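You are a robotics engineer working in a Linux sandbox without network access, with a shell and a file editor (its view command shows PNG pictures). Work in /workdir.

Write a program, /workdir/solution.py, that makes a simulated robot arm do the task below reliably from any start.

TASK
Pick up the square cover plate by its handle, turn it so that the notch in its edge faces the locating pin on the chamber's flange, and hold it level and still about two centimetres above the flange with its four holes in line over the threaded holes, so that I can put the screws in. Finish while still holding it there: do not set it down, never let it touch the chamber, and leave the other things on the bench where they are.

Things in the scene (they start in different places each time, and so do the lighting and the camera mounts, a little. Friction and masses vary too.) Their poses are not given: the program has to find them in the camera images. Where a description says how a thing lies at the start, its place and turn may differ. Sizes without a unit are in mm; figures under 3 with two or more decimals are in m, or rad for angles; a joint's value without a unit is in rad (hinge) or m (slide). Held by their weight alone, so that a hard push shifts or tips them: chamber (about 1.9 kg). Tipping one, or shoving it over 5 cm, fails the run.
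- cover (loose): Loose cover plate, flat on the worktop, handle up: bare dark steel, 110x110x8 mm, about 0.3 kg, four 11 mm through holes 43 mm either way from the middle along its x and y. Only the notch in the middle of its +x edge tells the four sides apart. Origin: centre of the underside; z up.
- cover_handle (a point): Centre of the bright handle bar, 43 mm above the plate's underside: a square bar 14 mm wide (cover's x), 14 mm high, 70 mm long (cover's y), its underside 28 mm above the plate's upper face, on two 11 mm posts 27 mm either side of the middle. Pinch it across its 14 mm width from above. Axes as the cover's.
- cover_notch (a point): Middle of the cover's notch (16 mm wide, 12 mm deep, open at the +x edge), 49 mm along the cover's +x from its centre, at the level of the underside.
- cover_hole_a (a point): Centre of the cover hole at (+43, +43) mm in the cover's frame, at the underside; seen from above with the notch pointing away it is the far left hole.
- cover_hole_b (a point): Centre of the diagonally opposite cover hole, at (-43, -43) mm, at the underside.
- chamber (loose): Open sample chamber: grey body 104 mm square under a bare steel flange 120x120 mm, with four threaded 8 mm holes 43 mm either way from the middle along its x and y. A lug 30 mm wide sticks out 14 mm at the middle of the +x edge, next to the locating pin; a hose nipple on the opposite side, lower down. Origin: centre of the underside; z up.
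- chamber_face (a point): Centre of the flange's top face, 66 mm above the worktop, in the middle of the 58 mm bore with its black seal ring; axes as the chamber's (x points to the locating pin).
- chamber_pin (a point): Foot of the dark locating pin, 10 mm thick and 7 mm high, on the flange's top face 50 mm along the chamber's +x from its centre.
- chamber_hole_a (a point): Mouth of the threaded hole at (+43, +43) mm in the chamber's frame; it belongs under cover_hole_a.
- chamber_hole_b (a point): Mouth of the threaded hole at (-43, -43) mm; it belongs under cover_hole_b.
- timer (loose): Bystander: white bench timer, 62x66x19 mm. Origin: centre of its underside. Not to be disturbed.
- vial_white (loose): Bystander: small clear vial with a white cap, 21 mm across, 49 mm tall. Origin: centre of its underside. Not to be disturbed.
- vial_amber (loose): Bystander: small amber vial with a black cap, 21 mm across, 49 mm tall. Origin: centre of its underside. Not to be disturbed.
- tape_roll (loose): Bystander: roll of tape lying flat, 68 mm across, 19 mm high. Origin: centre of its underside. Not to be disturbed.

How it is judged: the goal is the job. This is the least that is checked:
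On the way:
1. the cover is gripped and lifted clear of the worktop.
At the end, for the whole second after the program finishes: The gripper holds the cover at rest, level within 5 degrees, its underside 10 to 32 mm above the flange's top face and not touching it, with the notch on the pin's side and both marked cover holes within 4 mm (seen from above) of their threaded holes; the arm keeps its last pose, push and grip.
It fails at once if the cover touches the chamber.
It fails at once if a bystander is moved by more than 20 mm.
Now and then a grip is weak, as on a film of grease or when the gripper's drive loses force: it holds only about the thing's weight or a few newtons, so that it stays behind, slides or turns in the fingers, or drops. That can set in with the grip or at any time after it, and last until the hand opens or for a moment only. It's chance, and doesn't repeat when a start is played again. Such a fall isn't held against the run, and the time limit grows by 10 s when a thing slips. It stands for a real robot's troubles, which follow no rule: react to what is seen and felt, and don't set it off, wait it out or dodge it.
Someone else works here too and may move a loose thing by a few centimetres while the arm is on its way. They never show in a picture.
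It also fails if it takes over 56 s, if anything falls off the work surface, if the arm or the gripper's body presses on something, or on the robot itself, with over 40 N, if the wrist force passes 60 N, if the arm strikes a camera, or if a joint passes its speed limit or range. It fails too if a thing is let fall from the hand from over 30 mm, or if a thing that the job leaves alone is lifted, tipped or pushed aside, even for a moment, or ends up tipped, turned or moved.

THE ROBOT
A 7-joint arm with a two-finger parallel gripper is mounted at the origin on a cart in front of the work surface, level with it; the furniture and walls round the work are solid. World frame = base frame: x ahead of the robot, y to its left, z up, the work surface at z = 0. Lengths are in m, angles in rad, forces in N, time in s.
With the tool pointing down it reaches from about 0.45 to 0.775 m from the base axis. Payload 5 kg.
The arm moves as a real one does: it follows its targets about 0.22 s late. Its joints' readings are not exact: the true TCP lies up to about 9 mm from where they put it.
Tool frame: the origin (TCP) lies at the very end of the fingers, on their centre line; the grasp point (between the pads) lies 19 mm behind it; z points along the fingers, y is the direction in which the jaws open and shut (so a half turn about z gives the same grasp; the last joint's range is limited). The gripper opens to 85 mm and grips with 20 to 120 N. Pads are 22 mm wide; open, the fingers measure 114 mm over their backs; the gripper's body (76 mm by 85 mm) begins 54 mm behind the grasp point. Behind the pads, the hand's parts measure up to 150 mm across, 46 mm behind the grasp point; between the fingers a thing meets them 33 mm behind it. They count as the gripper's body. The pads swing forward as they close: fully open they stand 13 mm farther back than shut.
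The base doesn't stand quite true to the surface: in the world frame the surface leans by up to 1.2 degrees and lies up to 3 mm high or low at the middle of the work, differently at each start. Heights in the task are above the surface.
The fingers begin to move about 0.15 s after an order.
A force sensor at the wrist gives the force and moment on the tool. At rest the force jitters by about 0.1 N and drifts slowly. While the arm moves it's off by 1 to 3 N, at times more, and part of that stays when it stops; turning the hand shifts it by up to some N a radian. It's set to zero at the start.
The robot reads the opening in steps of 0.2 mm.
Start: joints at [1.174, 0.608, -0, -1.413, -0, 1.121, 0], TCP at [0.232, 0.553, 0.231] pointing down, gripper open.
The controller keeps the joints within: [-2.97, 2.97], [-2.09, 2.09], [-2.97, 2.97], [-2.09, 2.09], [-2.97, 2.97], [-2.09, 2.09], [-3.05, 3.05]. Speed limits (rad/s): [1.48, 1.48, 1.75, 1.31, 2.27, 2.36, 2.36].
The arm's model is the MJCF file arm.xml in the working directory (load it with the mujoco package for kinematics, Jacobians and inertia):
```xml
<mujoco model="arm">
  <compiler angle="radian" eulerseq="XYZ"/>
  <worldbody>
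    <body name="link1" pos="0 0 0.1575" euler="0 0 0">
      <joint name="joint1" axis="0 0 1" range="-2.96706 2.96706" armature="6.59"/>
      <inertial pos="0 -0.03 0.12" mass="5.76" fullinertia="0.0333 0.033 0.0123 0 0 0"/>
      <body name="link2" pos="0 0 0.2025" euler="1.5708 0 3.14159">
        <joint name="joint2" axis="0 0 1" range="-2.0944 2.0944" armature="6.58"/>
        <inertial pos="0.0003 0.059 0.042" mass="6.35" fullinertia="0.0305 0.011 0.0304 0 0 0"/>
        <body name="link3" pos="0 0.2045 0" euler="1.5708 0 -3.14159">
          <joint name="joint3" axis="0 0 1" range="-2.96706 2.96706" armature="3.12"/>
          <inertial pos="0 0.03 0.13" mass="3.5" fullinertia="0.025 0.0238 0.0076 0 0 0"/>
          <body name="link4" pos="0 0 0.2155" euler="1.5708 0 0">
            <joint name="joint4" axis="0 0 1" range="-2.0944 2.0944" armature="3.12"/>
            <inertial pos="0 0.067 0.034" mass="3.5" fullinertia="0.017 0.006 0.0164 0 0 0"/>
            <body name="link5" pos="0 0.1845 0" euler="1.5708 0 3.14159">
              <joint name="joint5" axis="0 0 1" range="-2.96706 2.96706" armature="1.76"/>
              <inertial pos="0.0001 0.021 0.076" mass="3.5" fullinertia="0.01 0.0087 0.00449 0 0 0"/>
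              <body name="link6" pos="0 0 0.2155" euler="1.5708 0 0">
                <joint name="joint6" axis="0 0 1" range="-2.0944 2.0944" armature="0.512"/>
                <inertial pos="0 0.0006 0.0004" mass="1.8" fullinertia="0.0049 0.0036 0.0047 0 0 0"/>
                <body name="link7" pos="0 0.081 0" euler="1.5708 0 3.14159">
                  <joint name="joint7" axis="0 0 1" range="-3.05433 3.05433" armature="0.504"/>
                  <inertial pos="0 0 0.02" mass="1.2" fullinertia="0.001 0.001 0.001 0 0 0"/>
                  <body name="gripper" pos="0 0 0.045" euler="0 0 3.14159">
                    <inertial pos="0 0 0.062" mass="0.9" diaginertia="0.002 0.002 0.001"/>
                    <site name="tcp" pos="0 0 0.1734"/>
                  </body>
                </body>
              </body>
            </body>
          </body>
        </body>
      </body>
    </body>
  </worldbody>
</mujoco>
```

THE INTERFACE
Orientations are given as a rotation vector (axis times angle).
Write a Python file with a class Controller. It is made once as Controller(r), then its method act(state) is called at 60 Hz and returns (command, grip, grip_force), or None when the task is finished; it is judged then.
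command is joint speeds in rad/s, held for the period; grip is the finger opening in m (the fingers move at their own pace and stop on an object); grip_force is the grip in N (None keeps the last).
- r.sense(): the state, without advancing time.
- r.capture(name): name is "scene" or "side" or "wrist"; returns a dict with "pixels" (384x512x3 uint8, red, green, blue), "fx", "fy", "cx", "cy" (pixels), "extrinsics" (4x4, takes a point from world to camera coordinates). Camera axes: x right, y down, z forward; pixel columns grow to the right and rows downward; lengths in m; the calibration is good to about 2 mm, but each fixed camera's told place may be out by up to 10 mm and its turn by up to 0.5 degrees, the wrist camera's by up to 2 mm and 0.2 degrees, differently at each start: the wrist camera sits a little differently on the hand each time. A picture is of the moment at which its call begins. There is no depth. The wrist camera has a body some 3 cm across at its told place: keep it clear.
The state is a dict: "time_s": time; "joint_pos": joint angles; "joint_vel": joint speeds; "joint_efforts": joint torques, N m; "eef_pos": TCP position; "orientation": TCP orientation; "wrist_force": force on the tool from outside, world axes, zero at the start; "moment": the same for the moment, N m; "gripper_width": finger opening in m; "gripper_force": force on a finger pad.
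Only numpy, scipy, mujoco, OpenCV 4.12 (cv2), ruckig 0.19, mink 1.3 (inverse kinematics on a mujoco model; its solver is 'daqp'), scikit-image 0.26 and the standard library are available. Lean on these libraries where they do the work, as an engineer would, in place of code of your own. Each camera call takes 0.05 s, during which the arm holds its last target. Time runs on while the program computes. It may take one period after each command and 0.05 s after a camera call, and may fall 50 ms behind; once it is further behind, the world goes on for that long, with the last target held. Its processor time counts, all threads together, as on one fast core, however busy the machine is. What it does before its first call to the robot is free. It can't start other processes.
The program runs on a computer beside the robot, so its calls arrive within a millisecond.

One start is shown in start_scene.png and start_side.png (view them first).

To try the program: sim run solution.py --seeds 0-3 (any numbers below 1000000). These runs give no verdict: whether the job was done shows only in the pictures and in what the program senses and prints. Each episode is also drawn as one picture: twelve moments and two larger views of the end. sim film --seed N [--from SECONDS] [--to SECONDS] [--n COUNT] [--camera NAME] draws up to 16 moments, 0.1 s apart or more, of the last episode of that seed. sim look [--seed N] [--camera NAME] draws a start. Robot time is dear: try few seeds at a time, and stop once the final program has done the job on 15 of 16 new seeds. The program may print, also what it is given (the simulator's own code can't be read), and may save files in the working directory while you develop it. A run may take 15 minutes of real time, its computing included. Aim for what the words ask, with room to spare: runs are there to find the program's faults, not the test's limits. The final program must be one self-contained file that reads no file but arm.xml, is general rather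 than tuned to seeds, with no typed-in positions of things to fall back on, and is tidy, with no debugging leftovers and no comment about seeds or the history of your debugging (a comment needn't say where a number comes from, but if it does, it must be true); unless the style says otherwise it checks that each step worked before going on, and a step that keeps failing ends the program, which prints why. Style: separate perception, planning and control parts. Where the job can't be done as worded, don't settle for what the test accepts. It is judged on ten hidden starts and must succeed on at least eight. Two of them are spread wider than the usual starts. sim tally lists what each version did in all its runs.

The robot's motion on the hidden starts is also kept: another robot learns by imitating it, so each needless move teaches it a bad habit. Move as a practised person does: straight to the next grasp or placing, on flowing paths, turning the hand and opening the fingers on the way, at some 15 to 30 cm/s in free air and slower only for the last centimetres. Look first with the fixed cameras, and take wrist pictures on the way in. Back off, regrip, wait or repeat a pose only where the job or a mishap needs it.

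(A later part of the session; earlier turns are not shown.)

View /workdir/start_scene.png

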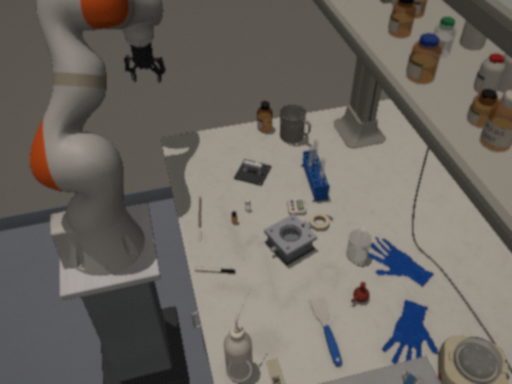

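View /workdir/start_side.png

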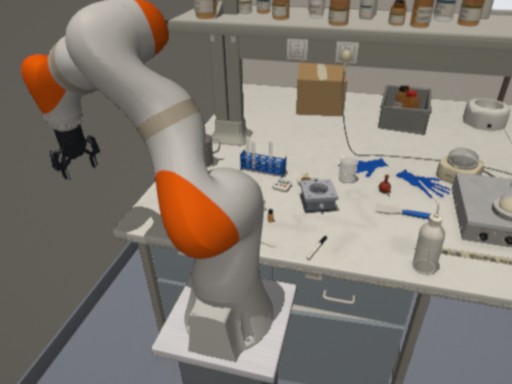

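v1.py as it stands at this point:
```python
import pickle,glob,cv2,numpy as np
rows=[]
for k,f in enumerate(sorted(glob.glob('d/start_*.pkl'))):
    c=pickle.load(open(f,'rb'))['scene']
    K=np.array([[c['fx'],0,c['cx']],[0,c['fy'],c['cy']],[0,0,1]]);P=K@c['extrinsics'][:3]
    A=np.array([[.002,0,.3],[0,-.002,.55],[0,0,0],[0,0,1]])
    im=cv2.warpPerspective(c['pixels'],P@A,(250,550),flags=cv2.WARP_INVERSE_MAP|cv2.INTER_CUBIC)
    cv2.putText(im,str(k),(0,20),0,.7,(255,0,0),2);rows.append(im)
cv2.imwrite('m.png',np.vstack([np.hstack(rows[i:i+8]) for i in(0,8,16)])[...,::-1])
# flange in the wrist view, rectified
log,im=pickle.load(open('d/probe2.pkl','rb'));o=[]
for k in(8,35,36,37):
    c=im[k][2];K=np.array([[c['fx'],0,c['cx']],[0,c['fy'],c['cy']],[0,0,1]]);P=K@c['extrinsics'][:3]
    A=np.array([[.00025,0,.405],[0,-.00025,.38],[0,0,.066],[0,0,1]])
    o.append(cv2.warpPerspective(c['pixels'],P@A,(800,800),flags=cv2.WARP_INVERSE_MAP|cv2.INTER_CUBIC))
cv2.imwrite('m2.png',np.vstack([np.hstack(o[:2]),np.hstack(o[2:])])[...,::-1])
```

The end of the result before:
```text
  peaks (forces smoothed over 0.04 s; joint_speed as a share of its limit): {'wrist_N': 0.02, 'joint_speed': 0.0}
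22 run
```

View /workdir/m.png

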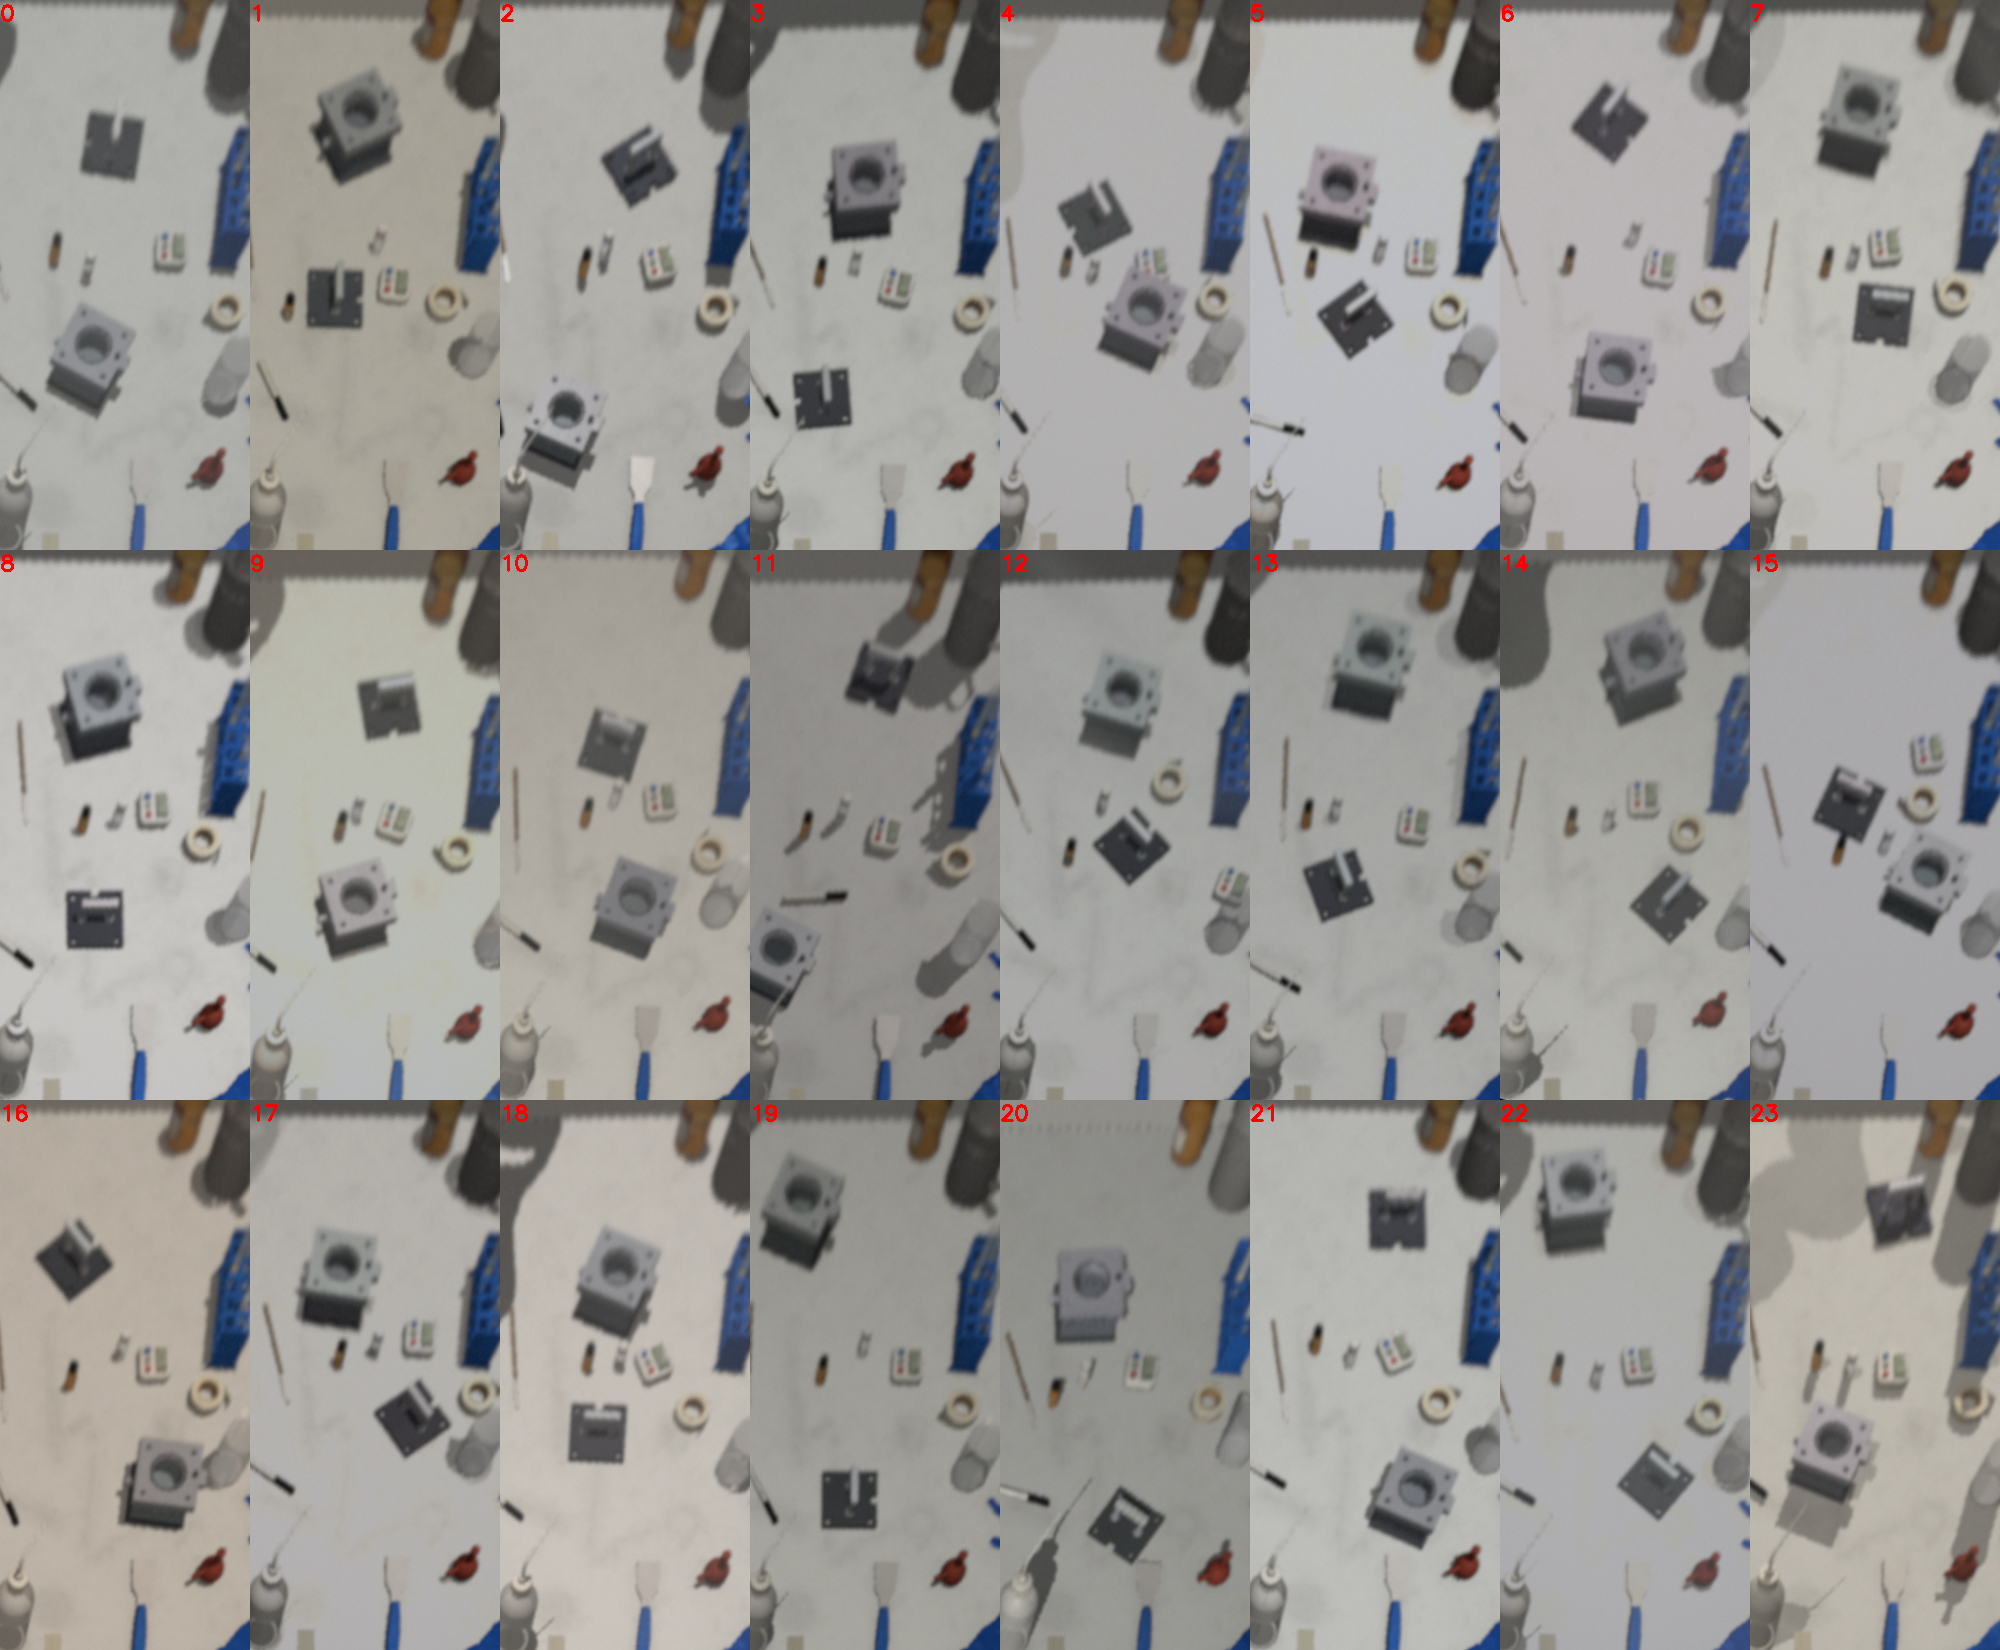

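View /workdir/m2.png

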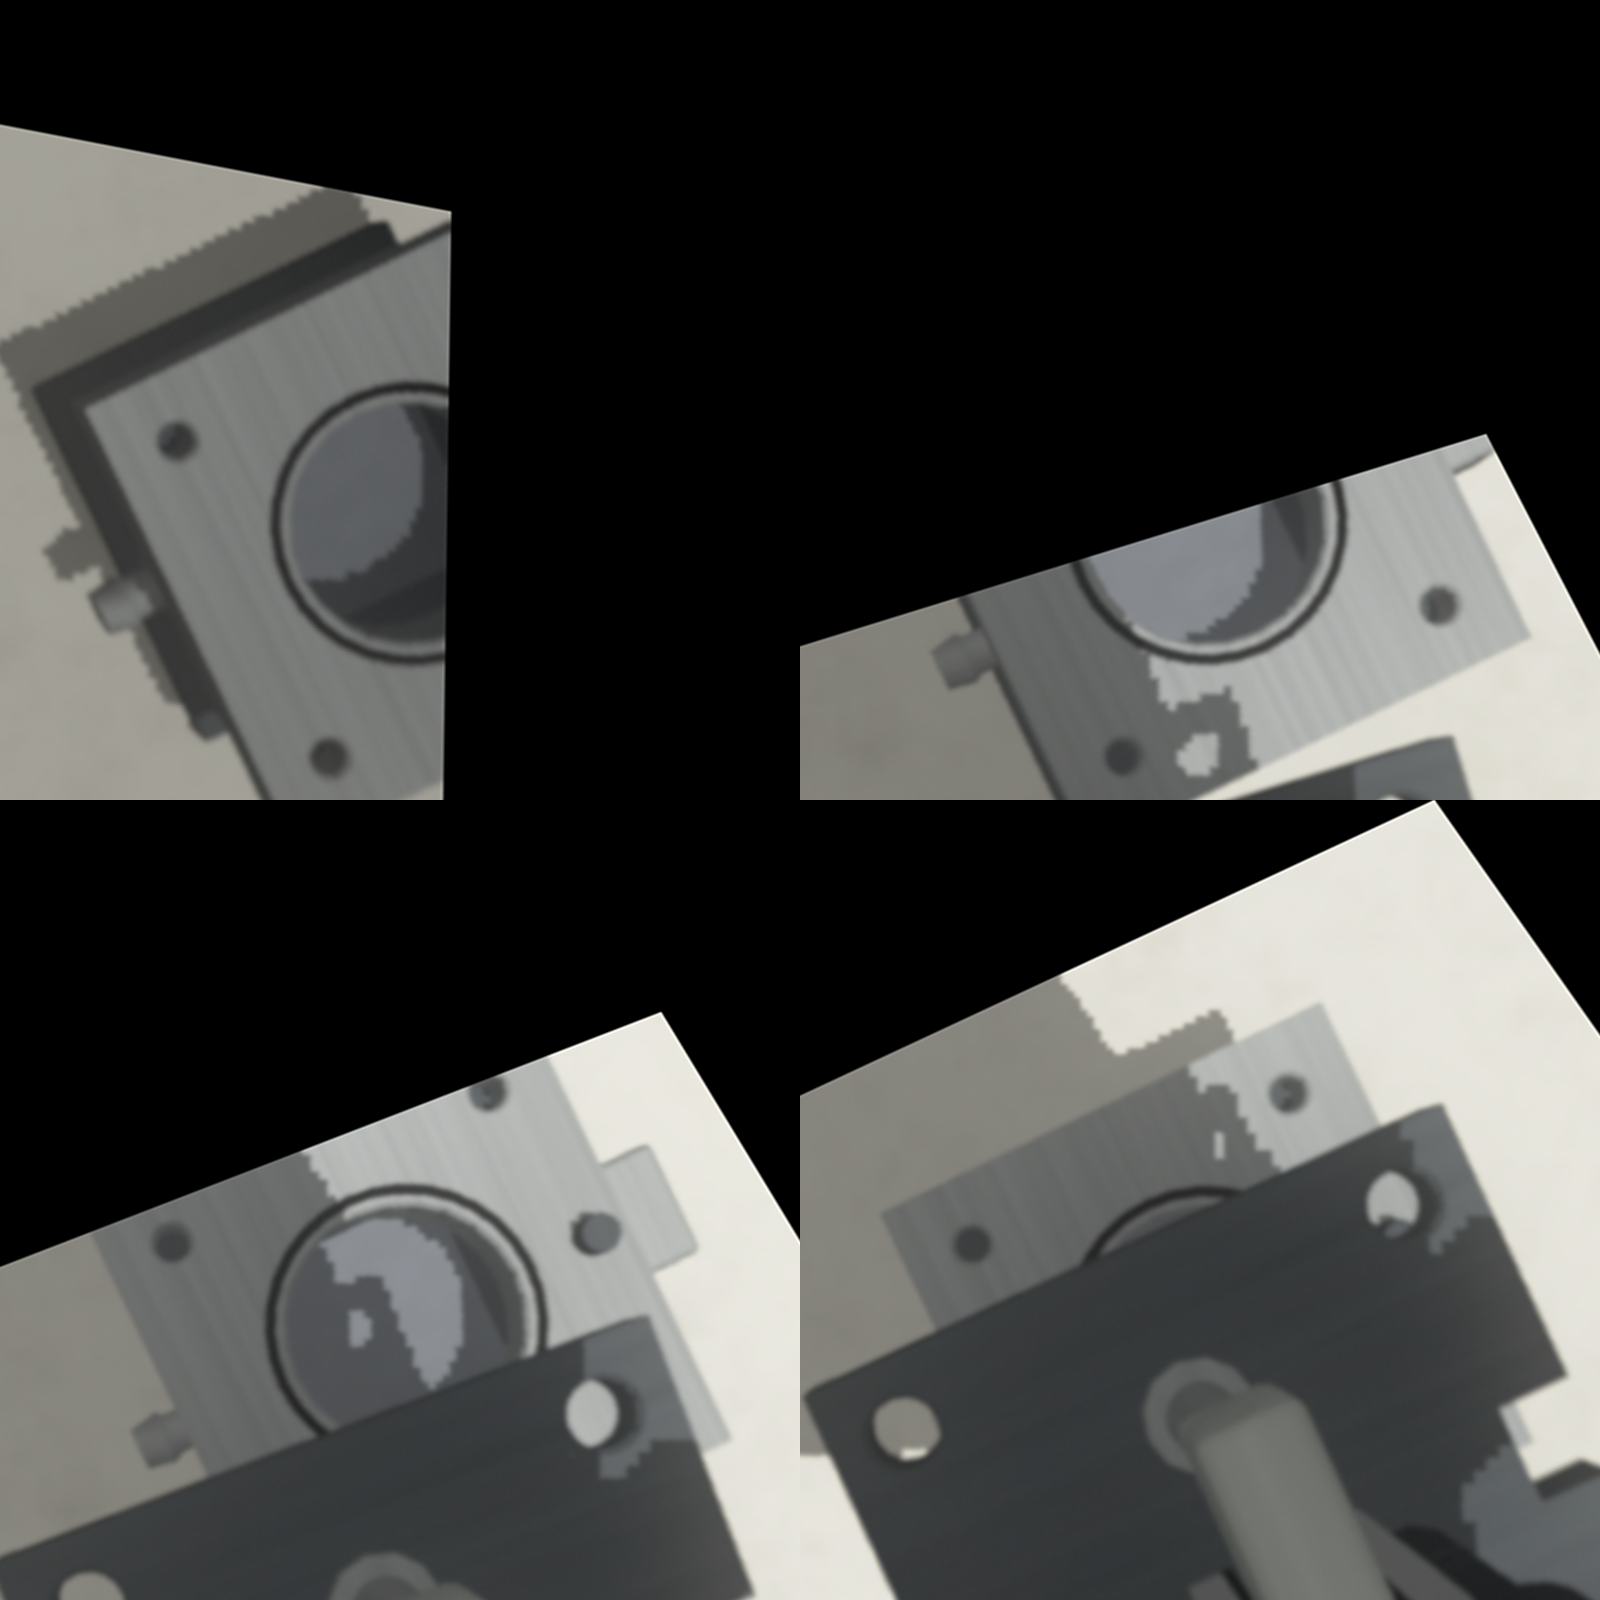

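```bash
cd /workdir; cat > p_head.py <<'E'
"""Pick up the cover plate and hold it, lined up, two centimetres above the chamber's flange.

Perception: edge models of the cover and the flange are found in the fixed cameras' pictures and
    then tracked with the wrist camera. The held cover and the flange are measured by the same
    camera, so errors of its mount and of the joint readings largely cancel.
Planning:   chooses the way round to grip, and turns the measured poses into poses of the hand.
Control:    blends straight, jerk-limited strokes and follows them by inverse kinematics.
Controller: the sequence of the job, with its checks and recoveries.

Poses are 4x4 matrices; lengths are in m and angles in rad.
"""
from dataclasses import dataclass

import cv2
import mink
import mujoco
import numpy as np
from ruckig import InputParameter, Ruckig, Trajectory
from scipy.spatial.transform import Rotation

cv2.setNumThreads(1)

DT = 1 / 60
MM = 1e-3
DEG = np.pi / 180


def pose(position=(0, 0, 0), rotvec=(0, 0, 0)):
    T = np.eye(4)
    T[:3, :3] = cv2.Rodrigues(np.array(rotvec, float))[0]
    T[:3, 3] = position
    return T


def turn(yaw):
    return pose(rotvec=(0, 0, yaw))


def transform(T, points):
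    return points @ T[:3, :3].T + T[:3, 3]


def heading(T):
    return np.arctan2(T[1, 0], T[0, 0])


def wrap(angle):
    return (angle + np.pi) % (2 * np.pi) - np.pi


def difference(A, B):
    """Shift and rotation vector that take pose B to pose A."""
    return np.r_[A[:3, 3] - B[:3, 3], Rotation.from_matrix(A[:3, :3] @ B[:3, :3].T).as_rotvec()]


def box(x, y, z):
    """Corners of a box whose extents are given in mm."""
    return np.array([(i, j, k) for i in x for j in y for k in z]) * MM

E
cat > p_perc.py <<'E'

# ------------------------------------------------------------------------------------ perception

class View:
    """One picture as log brightness, in which an edge is as strong in shadow as in light."""

    def __init__(self, shot):
        self.K = np.array([[shot["fx"], 0, shot["cx"]], [0, shot["fy"], shot["cy"]], [0, 0, 1]])
        self.extrinsics = np.array(shot["extrinsics"])
        self.image = np.log(cv2.cvtColor(shot["pixels"].astype(np.float32), cv2.COLOR_RGB2GRAY) + 8)
        self.clear = np.zeros(self.image.shape, np.uint8)
        self.clear[4:-4, 4:-4] = 1

    @property
    def eye(self):
        return np.linalg.inv(self.extrinsics)[:3, 3]

    def project(self, points):
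        p = transform(self.extrinsics, points) @ self.K.T
        return p[:, :2] / np.maximum(p[:, 2:], 0.01)

    def hiding(self, solids, margin=3):
        """This view with the convex solids (sets of corners) masked out."""
        view = copy.copy(self)
        view.clear = self.clear.copy()
        for corners in solids:
            hull = cv2.convexHull(self.project(corners).round().astype(np.int32))
            cv2.fillConvexPoly(view.clear, hull, 0)
            cv2.polylines(view.clear, [hull], True, 0, 2 * margin)
        return view

    def relative_to(self, frame):
        """This view for points given in another frame."""
        view = copy.copy(self)
        view.extrinsics = self.extrinsics @ frame
        return view

    def sees(self, pixels):
        height, width = self.clear.shape
        u, v = pixels.round().astype(int).T
        return self.clear[v.clip(0, height - 1), u.clip(0, width - 1)] > 0

    def sample(self, pixels):
        return cv2.remap(self.image, pixels.astype(np.float32), None, cv2.INTER_LINEAR,
                         borderMode=cv2.BORDER_REPLICATE)


# An edge table has a row for each sample: place, level normal, sign and role. The sign is +1 if
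# the picture gets brighter along the normal, -1 if darker and 0 if either may be the case.
PLACE, NORMAL, SIGN, ROLE = slice(0, 3), slice(3, 6), 6, 7
# OUTLINE, SPOT and RING are alike on all four sides; a KEY tells the sides apart but is not fitted.
OUTLINE, SPOT, RING, KEY = range(4)


def line(start, end, z, sign, role, step=4.0):
    """Edge samples along a line given in mm; the normal points to its right."""
    start, along = np.array(start, float), np.subtract(end, start)
    length = np.linalg.norm(along)
    count = max(2, round(length / step))
    return np.array([(*(start + along * (i + 0.5) / count) * MM, z * MM,
                      along[1] / length, -along[0] / length, 0, sign, role) for i in range(count)])


def circle(centre, radius, z, sign, role, count):
    """Edge samples on a circle given in mm; the normal points outwards."""
    angles = (np.arange(count) + 0.5) * 2 * np.pi / count
    return np.array([((centre[0] + radius * c) * MM, (centre[1] + radius * s) * MM, z * MM,
                      c, s, 0, sign, role) for c, s in zip(np.cos(angles), np.sin(angles))])


def turned(edges, yaw):
    edges, T = edges.copy(), turn(yaw)
    edges[:, PLACE], edges[:, NORMAL] = transform(T, edges[:, PLACE]), transform(T, edges[:, NORMAL])
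    return edges


def on_all_sides(*edges):
    return np.vstack([turned(np.vstack(edges), k * np.pi / 2) for k in range(4)])


def ray_at_height(eye, points, z):
    """Where the rays from the eye through the points cross the height z."""
    rays = points - eye
    return eye + rays * ((z - eye[2]) / rays[:, 2])[:, None]


class Cover:
    """The cover's silhouette; the origin is the centre of its underside."""

    thickness = 8 * MM
    face = 4 * MM
    plate = box((-55, 55), (-55, 55), (0, 8))
    handle = [box((-7, 7), (-35, 35), (36, 50)), box((-6, 6), (-33, -21), (8, 36)),
              box((-6, 6), (21, 33), (8, 36))]

    def __init__(self):
        self.rims = np.vstack([self._rim(z) for z in (0, 8)])
        self.bar = np.vstack([line((7, -32), (7, 32), z, -1, KEY) for z in (37, 49)])
        self.bar = np.vstack([self.bar, turned(self.bar, np.pi)])
        self.pattern = self._rim(4)

    @staticmethod
    def _rim(z):
        return np.vstack([
            on_all_sides(line((55, -53), (55, -10), z, 1, OUTLINE), line((55, 10), (55, 53), z, 1, OUTLINE),
                         circle((43, 43), 5.5, z, -1, SPOT, 10)),
            line((54, -8), (44, -8), z, 1, KEY, 2), line((43, -7), (43, 7), z, 1, KEY, 2),
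            line((44, 8), (54, 8), z, 1, KEY, 2)])

    @staticmethod
    def _solid(points):
        x, y = points[:, 0] / MM, points[:, 1] / MM
        return ((np.maximum(abs(x), abs(y)) < 54.99) & (np.hypot(abs(x) - 43, abs(y) - 43) > 5.51)
                & ~((x > 42.99) & (abs(y) < 8.01)))

    def edges(self, view):
        """The samples that the view, given in the cover's frame, should show."""
        eye, rims, bar = view.eye, self.rims, self.bar
        rims = rims[~self._solid(ray_at_height(eye, rims[:, PLACE], self.thickness - rims[:, 2]))]
        rims = rims[view.hiding(self.handle, 1).sees(view.project(rims[:, PLACE]))]
        facing = ((eye - bar[:, PLACE]) * bar[:, NORMAL]).sum(1) > 0
        bar = bar[(facing == (bar[:, 2] < 43 * MM))
                  & self._solid(ray_at_height(eye, bar[:, PLACE], self.thickness))]
        return np.vstack([rims, bar[view.sees(view.project(bar[:, PLACE]))]])


class Flange:
    """The top face of the chamber's flange; the origin is its centre."""

    height = 66 * MM
    face = 0.0

    def __init__(self):
        self.pattern = np.vstack([
            on_all_sides(line((60, -58), (60, -17), 0, 0, OUTLINE), line((60, 17), (60, 58), 0, 0, OUTLINE),
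                         circle((43, 43), 4.8, 0, 1, SPOT, 12)),
            circle((0, 0), 35.2, 0, 1, RING, 40),
            circle((50, 0), 5.3, 3.5, 1, KEY, 16), line((74, -13), (74, 13), 0, 0, KEY),
            line((63, -15), (73, -15), 0, 0, KEY), line((73, 15), (63, 15), 0, 0, KEY)])
        self.near = np.vstack([self.pattern, circle((0, 0), 32.7, 0, -1, RING, 40),
                               np.vstack([turned(line((60, -15), (60, 15), 0, 0, OUTLINE), k * np.pi / 2)
                                          for k in (1, 2, 3)])])

    def edges(self, view):
        """The samples that the view, given in the flange's frame, should show."""
        eye = view.eye
        edges = (self.near if np.linalg.norm(eye) < 0.6 else self.pattern).copy()
        wall_shows = ((eye - edges[:, PLACE]) * edges[:, NORMAL]).sum(1) > 0.05 * eye[2]
        edges[wall_shows & (edges[:, SIGN] == 0), SIGN] = -1
        return edges[view.sees(view.project(edges[:, PLACE]))]


def gripper_solids(width):
    """Convex hulls round the gripper's parts, in the tool frame."""
    half = width / 2 / MM
    solids = [box((-38, 38), (-43, 43), (-120, -85))]
    for side in (-1, 1):
        solids.append(box((-12, 12), (side * half, side * (half + 15)), (-45, 0)))
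        solids.append(np.vstack([box((-19, 19), (side * (half + 3), side * (half + 28)), (-38,)),
                                 box((-19, 19), (side * 5, side * (half + 50)), (-75,))]))
    return solids


def search(view, model, height, centre, extent, cell, count=1):
    """The likeliest level poses, up to quarter turns, within a rectangle at the given height.

    The picture is warped onto that plane and its gradient directions are matched with the
    model's. Hidden parts count neither for nor against a pose.
    """
    bins, neutral = 16, 30
    pad = int(0.09 / cell)
    nx, ny = (2 * np.array(extent) / cell).astype(int) + 1
    corner = np.array(centre) - extent
    plane = np.array([[cell, 0, corner[0] - pad * cell], [0, cell, corner[1] - pad * cell],
                      [0, 0, height + model.face], [0, 0, 1]])
    warp = (view.K @ view.extrinsics[:3] @ plane, (nx + 2 * pad, ny + 2 * pad))
    flat = cv2.warpPerspective(view.image, *warp, flags=cv2.WARP_INVERSE_MAP | cv2.INTER_LINEAR,
                               borderMode=cv2.BORDER_REPLICATE)
    clear = cv2.warpPerspective(view.clear, *warp, flags=cv2.WARP_INVERSE_MAP | cv2.INTER_NEAREST)
    gx, gy = cv2.Sobel(flat, -1, 1, 0, scale=1 / 8), cv2.Sobel(flat, -1, 0, 1, scale=1 / 8)
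    size = cv2.magnitude(gx, gy) + 1e-6
    strength = 100 * size / (size + 0.02)
    gx, gy, hidden = gx / size, gy / size, clear == 0
    maps = []
    for angle in np.arange(bins) * 2 * np.pi / bins:
        match = np.maximum(gx * float(np.cos(angle)) + gy * float(np.sin(angle)), 0)
        for _ in range(3):
            match *= match
        response = (match * strength).astype(np.int16)
        response[hidden] = neutral
        maps.append(response)
    maps += [np.maximum(maps[k], maps[k + bins // 2]) for k in range(bins // 2)]

    pattern = model.pattern[model.pattern[:, ROLE] != KEY][::2]
    best, best_yaw = np.zeros((ny, nx), np.int16), np.zeros((ny, nx))
    for yaw in np.arange(-45, 45, 4.5) * DEG:
        edges = turned(pattern, yaw)
        columns, rows = (edges[:, :2] / cell).round().astype(int).T + pad
        direction = (np.arctan2(edges[:, 4], edges[:, 3]) * bins / (2 * np.pi)).round().astype(int)
        channels = np.where(edges[:, SIGN] == 0, bins + direction % (bins // 2),
                            (direction + (edges[:, SIGN] < 0) * (bins // 2)) % bins)
        total = np.zeros((ny, nx), np.int16)
        for channel, row, column in zip(channels.tolist(), rows.tolist(), columns.tolist()):
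            total += maps[channel][row:row + ny, column:column + nx]
        best_yaw[total > best] = yaw
        np.maximum(best, total, out=best)

    poses = []
    for _ in range(count):
        row, column = np.unravel_index(best.argmax(), best.shape)
        poses.append(pose((*(corner + cell * np.array([column, row])), height), (0, 0, best_yaw[row, column])))
        cv2.circle(best, (int(column), int(row)), int(0.012 / cell), 0, -1)
    return poses


def measure(view, edges, reach):
    """Look along each sample's normal: its direction, the edge's offset in pixels and its strength."""
    pixels = view.project(edges[:, PLACE])
    along = view.project(edges[:, PLACE] + MM * np.cross(edges[:, NORMAL], (0, 0, 1))) - pixels
    normals = along[:, ::-1] * (1, -1) / np.linalg.norm(along, axis=1, keepdims=True)
    outwards = view.project(edges[:, PLACE] + MM * edges[:, NORMAL]) - pixels
    normals *= np.sign((normals * outwards).sum(1, keepdims=True))

    steps = np.arange(-reach - 1, reach + 1.1, 0.5)
    profile = view.sample(pixels[:, None] + steps[:, None] * normals[:, None])
    slope, steps = profile[:, 2:] - profile[:, :-2], steps[1:-1]
    slope = np.where(edges[:, SIGN, None] == 0, abs(slope), slope * edges[:, SIGN, None])
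    before, here, after = slope[:, :-2], slope[:, 1:-1], slope[:, 2:]
    peaks = np.where((here >= before) & (here > after), np.maximum(here, 0), 0)
    merit = peaks / (peaks + 0.05) * np.exp(-0.5 * (steps[1:-1] / reach) ** 2)
    at = np.arange(len(edges)), merit.argmax(1)
    shift = 0.25 * (after[at] - before[at]) / np.maximum(2 * here[at] - before[at] - after[at], 1e-6)
    strength = peaks[at] ** 2 / (peaks[at] ** 2 + 0.02 ** 2)
    return normals, steps[1:-1][at[1]] + shift.clip(-0.5, 0.5), strength


def support(view, edges):
    """How well the picture bears out each sample, from 0 to 1."""
    if not len(edges):
        return np.zeros(0)
    _, offset, strength = measure(view, edges, 2)
    return strength * np.exp(-(offset / 1.3) ** 4)


@dataclass
class Fit:
    pose: np.ndarray
    covariance: np.ndarray
    roles: np.ndarray
    support: np.ndarray

    def found(self, *roles):
        return self.support[np.isin(self.roles, roles)].sum()

    def share(self, *roles):
        return self.found(*roles) / max(1, np.isin(self.roles, roles).sum())

    @property
    def merit(self):
        return (self.support - 0.4).sum()


def fit(view, model, start, covariance, reaches):
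    """Robust Gauss-Newton fit of the model's edges, with a Gaussian prior round the start."""
    T, prior = start.copy(), np.linalg.inv(covariance)
    information = prior
    for reach in reaches:
        local = view.relative_to(T)
        edges = model.edges(local)
        edges = edges[edges[:, ROLE] != KEY]
        if len(edges) < 6:
            break
        normals, offset, strength = measure(local, edges, reach)
        arms = edges[:, PLACE] @ T[:3, :3].T
        points = transform(view.extrinsics, arms + T[:3, 3])
        gain = normals * np.diag(view.K)[:2] / points[:, 2:]
        push = np.c_[gain, -(gain * points[:, :2]).sum(1) / points[:, 2]] @ view.extrinsics[:3, :3]
        J = np.c_[push, np.cross(arms, push)]
        pull, step = prior @ difference(start, T), np.zeros(6)
        for scale in (reach / 2, reach / 3, reach / 4):
            weight = strength / (1 + ((offset - J @ step) / scale) ** 2) ** 2
            information = prior + (J.T * weight) @ J
            step = np.linalg.solve(information, pull + J.T @ (weight * offset))
        T[:3, :3] = pose(rotvec=step[3:])[:3, :3] @ T[:3, :3]
        T[:3, 3] += step[:3]
    local = view.relative_to(T)
    edges = model.edges(local)
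    edges = edges[edges[:, ROLE] != KEY]
    return Fit(T, np.linalg.inv(information), edges[:, ROLE], support(local, edges))


def side_votes(view, model, T):
    """Evidence for the model's +x side lying 0, 1, 2 or 3 quarter turns on from that of T."""
    votes = np.zeros(4)
    for k in range(4):
        local = view.relative_to(T @ turn(k * np.pi / 2))
        edges = model.edges(local)
        votes[k] = (support(local, edges[edges[:, ROLE] == KEY]) - 0.4).sum()
    return votes


def spread(sideways, up, tilt, yaw):
    """Covariance of a pose from standard deviations in mm and degrees."""
    return np.diag(np.square([sideways * MM, sideways * MM, up * MM, tilt * DEG, tilt * DEG, yaw * DEG]))

E
sed -i 's/^from dataclasses/import copy\nfrom dataclasses/' p_head.py
cat > t1.py <<'E'
import pickle,glob,time
exec(open('p_head.py').read()+open('p_perc.py').read())
np.set_printoptions(precision=3,suppress=True,linewidth=170)
def draw(c,v,m,T,S=4,half=45):
    im=cv2.resize(c['pixels'][...,::-1],None,fx=S,fy=S,interpolation=cv2.INTER_CUBIC)
    l=v.relative_to(T);e=m.edges(l)
    for p,s,r in zip(l.project(e[:,:3]),support(l,e),e[:,ROLE]):
        cv2.circle(im,tuple(((p+.5)*S-.5).round().astype(int)),1,(255,0,0) if r==KEY else(0,255,0) if s>.5 else(0,0,255),-1)
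    if not half: return im
    u=l.project(np.zeros((1,3)))[0]*S
    return cv2.getRectSubPix(im,(half*2*S,half*2*S),tuple(u))
if __name__=='__main__':
  out=[]
  for k,f in enumerate(sorted(glob.glob('d/start_*.pkl'))):
    c=pickle.load(open(f,'rb'))['scene'];v=View(c)
    for m,h in((Cover(),0),(Flange(),.066)):
        t=time.process_time()
        fs=[fit(v,m,T,spread(10,1,.5,5),(2,2,1.5)) for T in search(v,m,h,(.53,0),(.27,.48),.003,4)]
        mer=[f.merit for f in fs];f=max(fs,key=lambda f:f.merit);vo=side_votes(v,m,f.pose);T=f.pose@turn(vo.argmax()*np.pi/2)
        print(k,type(m).__name__,T[:3,3],round(heading(T)/DEG),np.round(mer),np.roll(vo,-vo.argmax()).round(1),'%.3f'%(time.process_time()-t))
        out.append(draw(c,v,m,T,4,31))
  cv2.imwrite('m.png',np.vstack([np.hstack(out[i:i+8]) for i in range(0,len(out),8)]))
E
OMP_NUM_THREADS=1 python t1.py
```

View /workdir/m.png

```text
0 Cover [0.522 0.252 0.   ] 171 [45. 47. 45. 46.] [ 19.2 -10.    9.3  -4.9] 0.128
0 Flange [ 0.47  -0.194  0.066] -28 [ 80.  -7.   2. -24.] [ 9.1 -5.5 -7.6 -8.7] 0.123
1 Cover [ 0.469 -0.049 -0.   ] -1 [55. 10.  9. 13.] [20.5 -4.9 12.  -9. ] 0.110
1 Flange [0.505 0.255 0.066] 26 [ 77.  40. -16.  12.] [13.7 -3.7 -6.2 -5. ] 0.116
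2 Cover [ 0.577  0.213 -0.   ] -58 [43. 39. 22.  6.] [ 6.5  1.  -0.4 -0.9] 0.110
2 Flange [ 0.418 -0.317  0.066] -23 [ 59. -24.   6. -22.] [12.4 -9.4 -8.8 -9.6] 0.113
3 Cover [ 0.443 -0.253 -0.   ] -176 [39. 28.  5. -4.] [25.1 -4.9 15.5 -4.9] 0.141
3 Flange [0.514 0.128 0.066] 5 [73. 72. -5. 14.] [13.7 -3.5 -9.3 -4.3] 0.117
4 Cover [ 0.486  0.11  -0.   ] -152 [44. 14. -1.  5.] [ 6.4 -4.8 -0.9 -1.2] 0.127
4 Flange [ 0.573 -0.117  0.066] -24 [80. -6. 14.  6.] [14.6 -1.8 -7.3 -8.4] 0.112
5 Cover [ 0.509 -0.089  0.   ] -54 [37.  6.  3.  4.] [24.1  0.5 15.  -0.5] 0.122
5 Flange [0.463 0.113 0.066] -12 [ 75.   3. -21. -15.] [14.5 -4.9 -8.8 -8.6] 0.129
6 Cover [ 0.519  0.302 -0.   ] -40 [34. 39. 38. 14.] [17.6 -5.3 10.5 -7.7] 0.120
6 Flange [ 0.518 -0.232  0.066] -7 [ 82.  -7.  13. -32.] [ 14.4  -7.  -10.   -7.5] 0.116
7 Cover [ 0.565 -0.082 -0.   ] -96 [55.  6.  2.  8.] [14.1 -4.   3.  -6.6] 0.117
7 Flange [0.504 0.261 0.066] -16 [ 76. -10.  75.   6.] [13.9 -4.3 -7.8 -8.6] 0.114
8 Cover [ 0.488 -0.19  -0.   ] 91 [52. 10. 15.  6.] [16.  -4.5  6.4 -8.6] 0.110
8 Flange [0.489 0.196 0.066] 16 [ 71. -10.  65.   5.] [14.3 -4.4 -9.1 -6.8] 0.116
9 Cover [ 0.578  0.236 -0.   ] -80 [35. 25. -3.  1.] [15.4 -4.1  6.2 -2.9] 0.117
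9 Flange [ 0.499 -0.193  0.066] 16 [ 88. -12.  -1.   8.] [13.8 -8.1 -8.5 -8. ] 0.122
10 Cover [ 0.523  0.158 -0.   ] 72 [49. 17. 50. 11.] [ 2.1 -7.3 -4.7 -7.4] 0.116
10 Flange [ 0.554 -0.196  0.066] -21 [86. -5.  5.  3.] [14.5 -4.6 -5.6 -5.7] 0.118
11 Cover [0.556 0.293 0.   ] -110 [22. 10. 20.  7.] [ 8.3 -9.7 -0.6 -6.9] 0.104
11 Flange [ 0.346 -0.291  0.066] -27 [ 81. -15. -23.   3.] [10.7 -7.1 -7.5 -6.7] 0.117
12 Cover [ 0.558 -0.048  0.   ] -135 [21.  7. 23. 15.] [ 1.2 -4.2  0.4 -2.7] 0.104
12 Flange [0.529 0.2   0.066] -18 [ 64. -31. -15.  61.] [14.2 -6.5 -9.  -6.6] 0.112
13 Cover [ 0.476 -0.122 -0.   ] 20 [39.  8. 34. -1.] [20.5  0.3 14.8 -2. ] 0.101
13 Flange [0.531 0.275 0.066] -14 [ 71. -12.   8.  11.] [13.7 -5.9 -8.  -7.6] 0.112
14 Cover [ 0.637 -0.161 -0.   ] -43 [62. 57. 13. 11.] [21.6 -3.2 12.  -5.3] 0.112
14 Flange [0.57  0.271 0.066] 21 [ 78. -15.  -3.  76.] [12.1 -3.6 -7.3 -8.1] 0.113
15 Cover [ 0.496  0.039 -0.   ] 64 [47. 15.  3. 11.] [ 7.4 -5.9  5.2 -5.2] 0.119
15 Flange [ 0.633 -0.145  0.066] -27 [75. -5.  3. -2.] [13.5 -5.7 -9.4 -4.7] 0.120
16 Cover [ 0.447  0.227 -0.   ] 39 [33. 25. 24. 23.] [10.4  2.6  8.7  1.6] 0.110
16 Flange [ 0.612 -0.246  0.066] -7 [ 86. -24. -20. -13.] [ 14.9  -4.5 -10.1  -6.2] 0.118
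17 Cover [ 0.623 -0.092  0.   ] 38 [43. 44. 39.  1.] [ 3.6 -2.8 -0.  -2.9] 0.114
17 Flange [0.468 0.153 0.066] -9 [ 74. -13.  -6. -11.] [14.2 -5.8 -7.6 -7.9] 0.113
18 Cover [ 0.494 -0.119 -0.   ] 87 [58.  8.  5.  2.] [ 3.8 -3.  -2.2 -1.8] 0.103
18 Flange [0.519 0.145 0.066] -24 [71. -7. 71.  5.] [ 8.7 -4.2 -7.4 -9.1] 0.114
19 Cover [ 0.498 -0.25  -0.   ] 0 [37. 18.  3.  2.] [19.1 -5.2 16.1 -7.1] 0.107
19 Flange [0.393 0.281 0.066] -25 [ 70. -13.  26.  41.] [10.9 -4.2 -7.  -2.1] 0.114
20 Cover [ 0.55  -0.302 -0.   ] -125 [59. 13. 11. 19.] [27.7 -8.3 17.  -7.9] 0.117
20 Flange [0.465 0.122 0.066] 1 [ 27. -12. -19. -31.] [ 11.6  -5.  -10.   -4.7] 0.113
21 Cover [0.594 0.31  0.   ] -89 [37. 14. 35. 36.] [ 7.9 -6.3  0.1 -5.4] 0.109
21 Flange [ 0.612 -0.272  0.066] -24 [91. -5.  8.  0.] [14.9 -6.3 -5.4 -5.6] 0.120
22 Cover [ 0.611 -0.214 -0.   ] 50 [57.  7.  6.  6.] [ 6.5 -9.9 -0.7 -8.4] 0.112
22 Flange [0.44  0.307 0.066] 8 [ 68. -11.  65.  21.] [13.9 -4.6 -9.9 -7.1] 0.115
23 Cover [0.595 0.323 0.   ] -77 [36. 36. -2. 11.] [ 1.2 -7.1 -3.4 -4.6] 0.108
23 Flange [ 0.451 -0.182  0.066] -22 [75. -1. -9. -6.] [10.7 -8.1 -8.8 -9.3] 0.120
```

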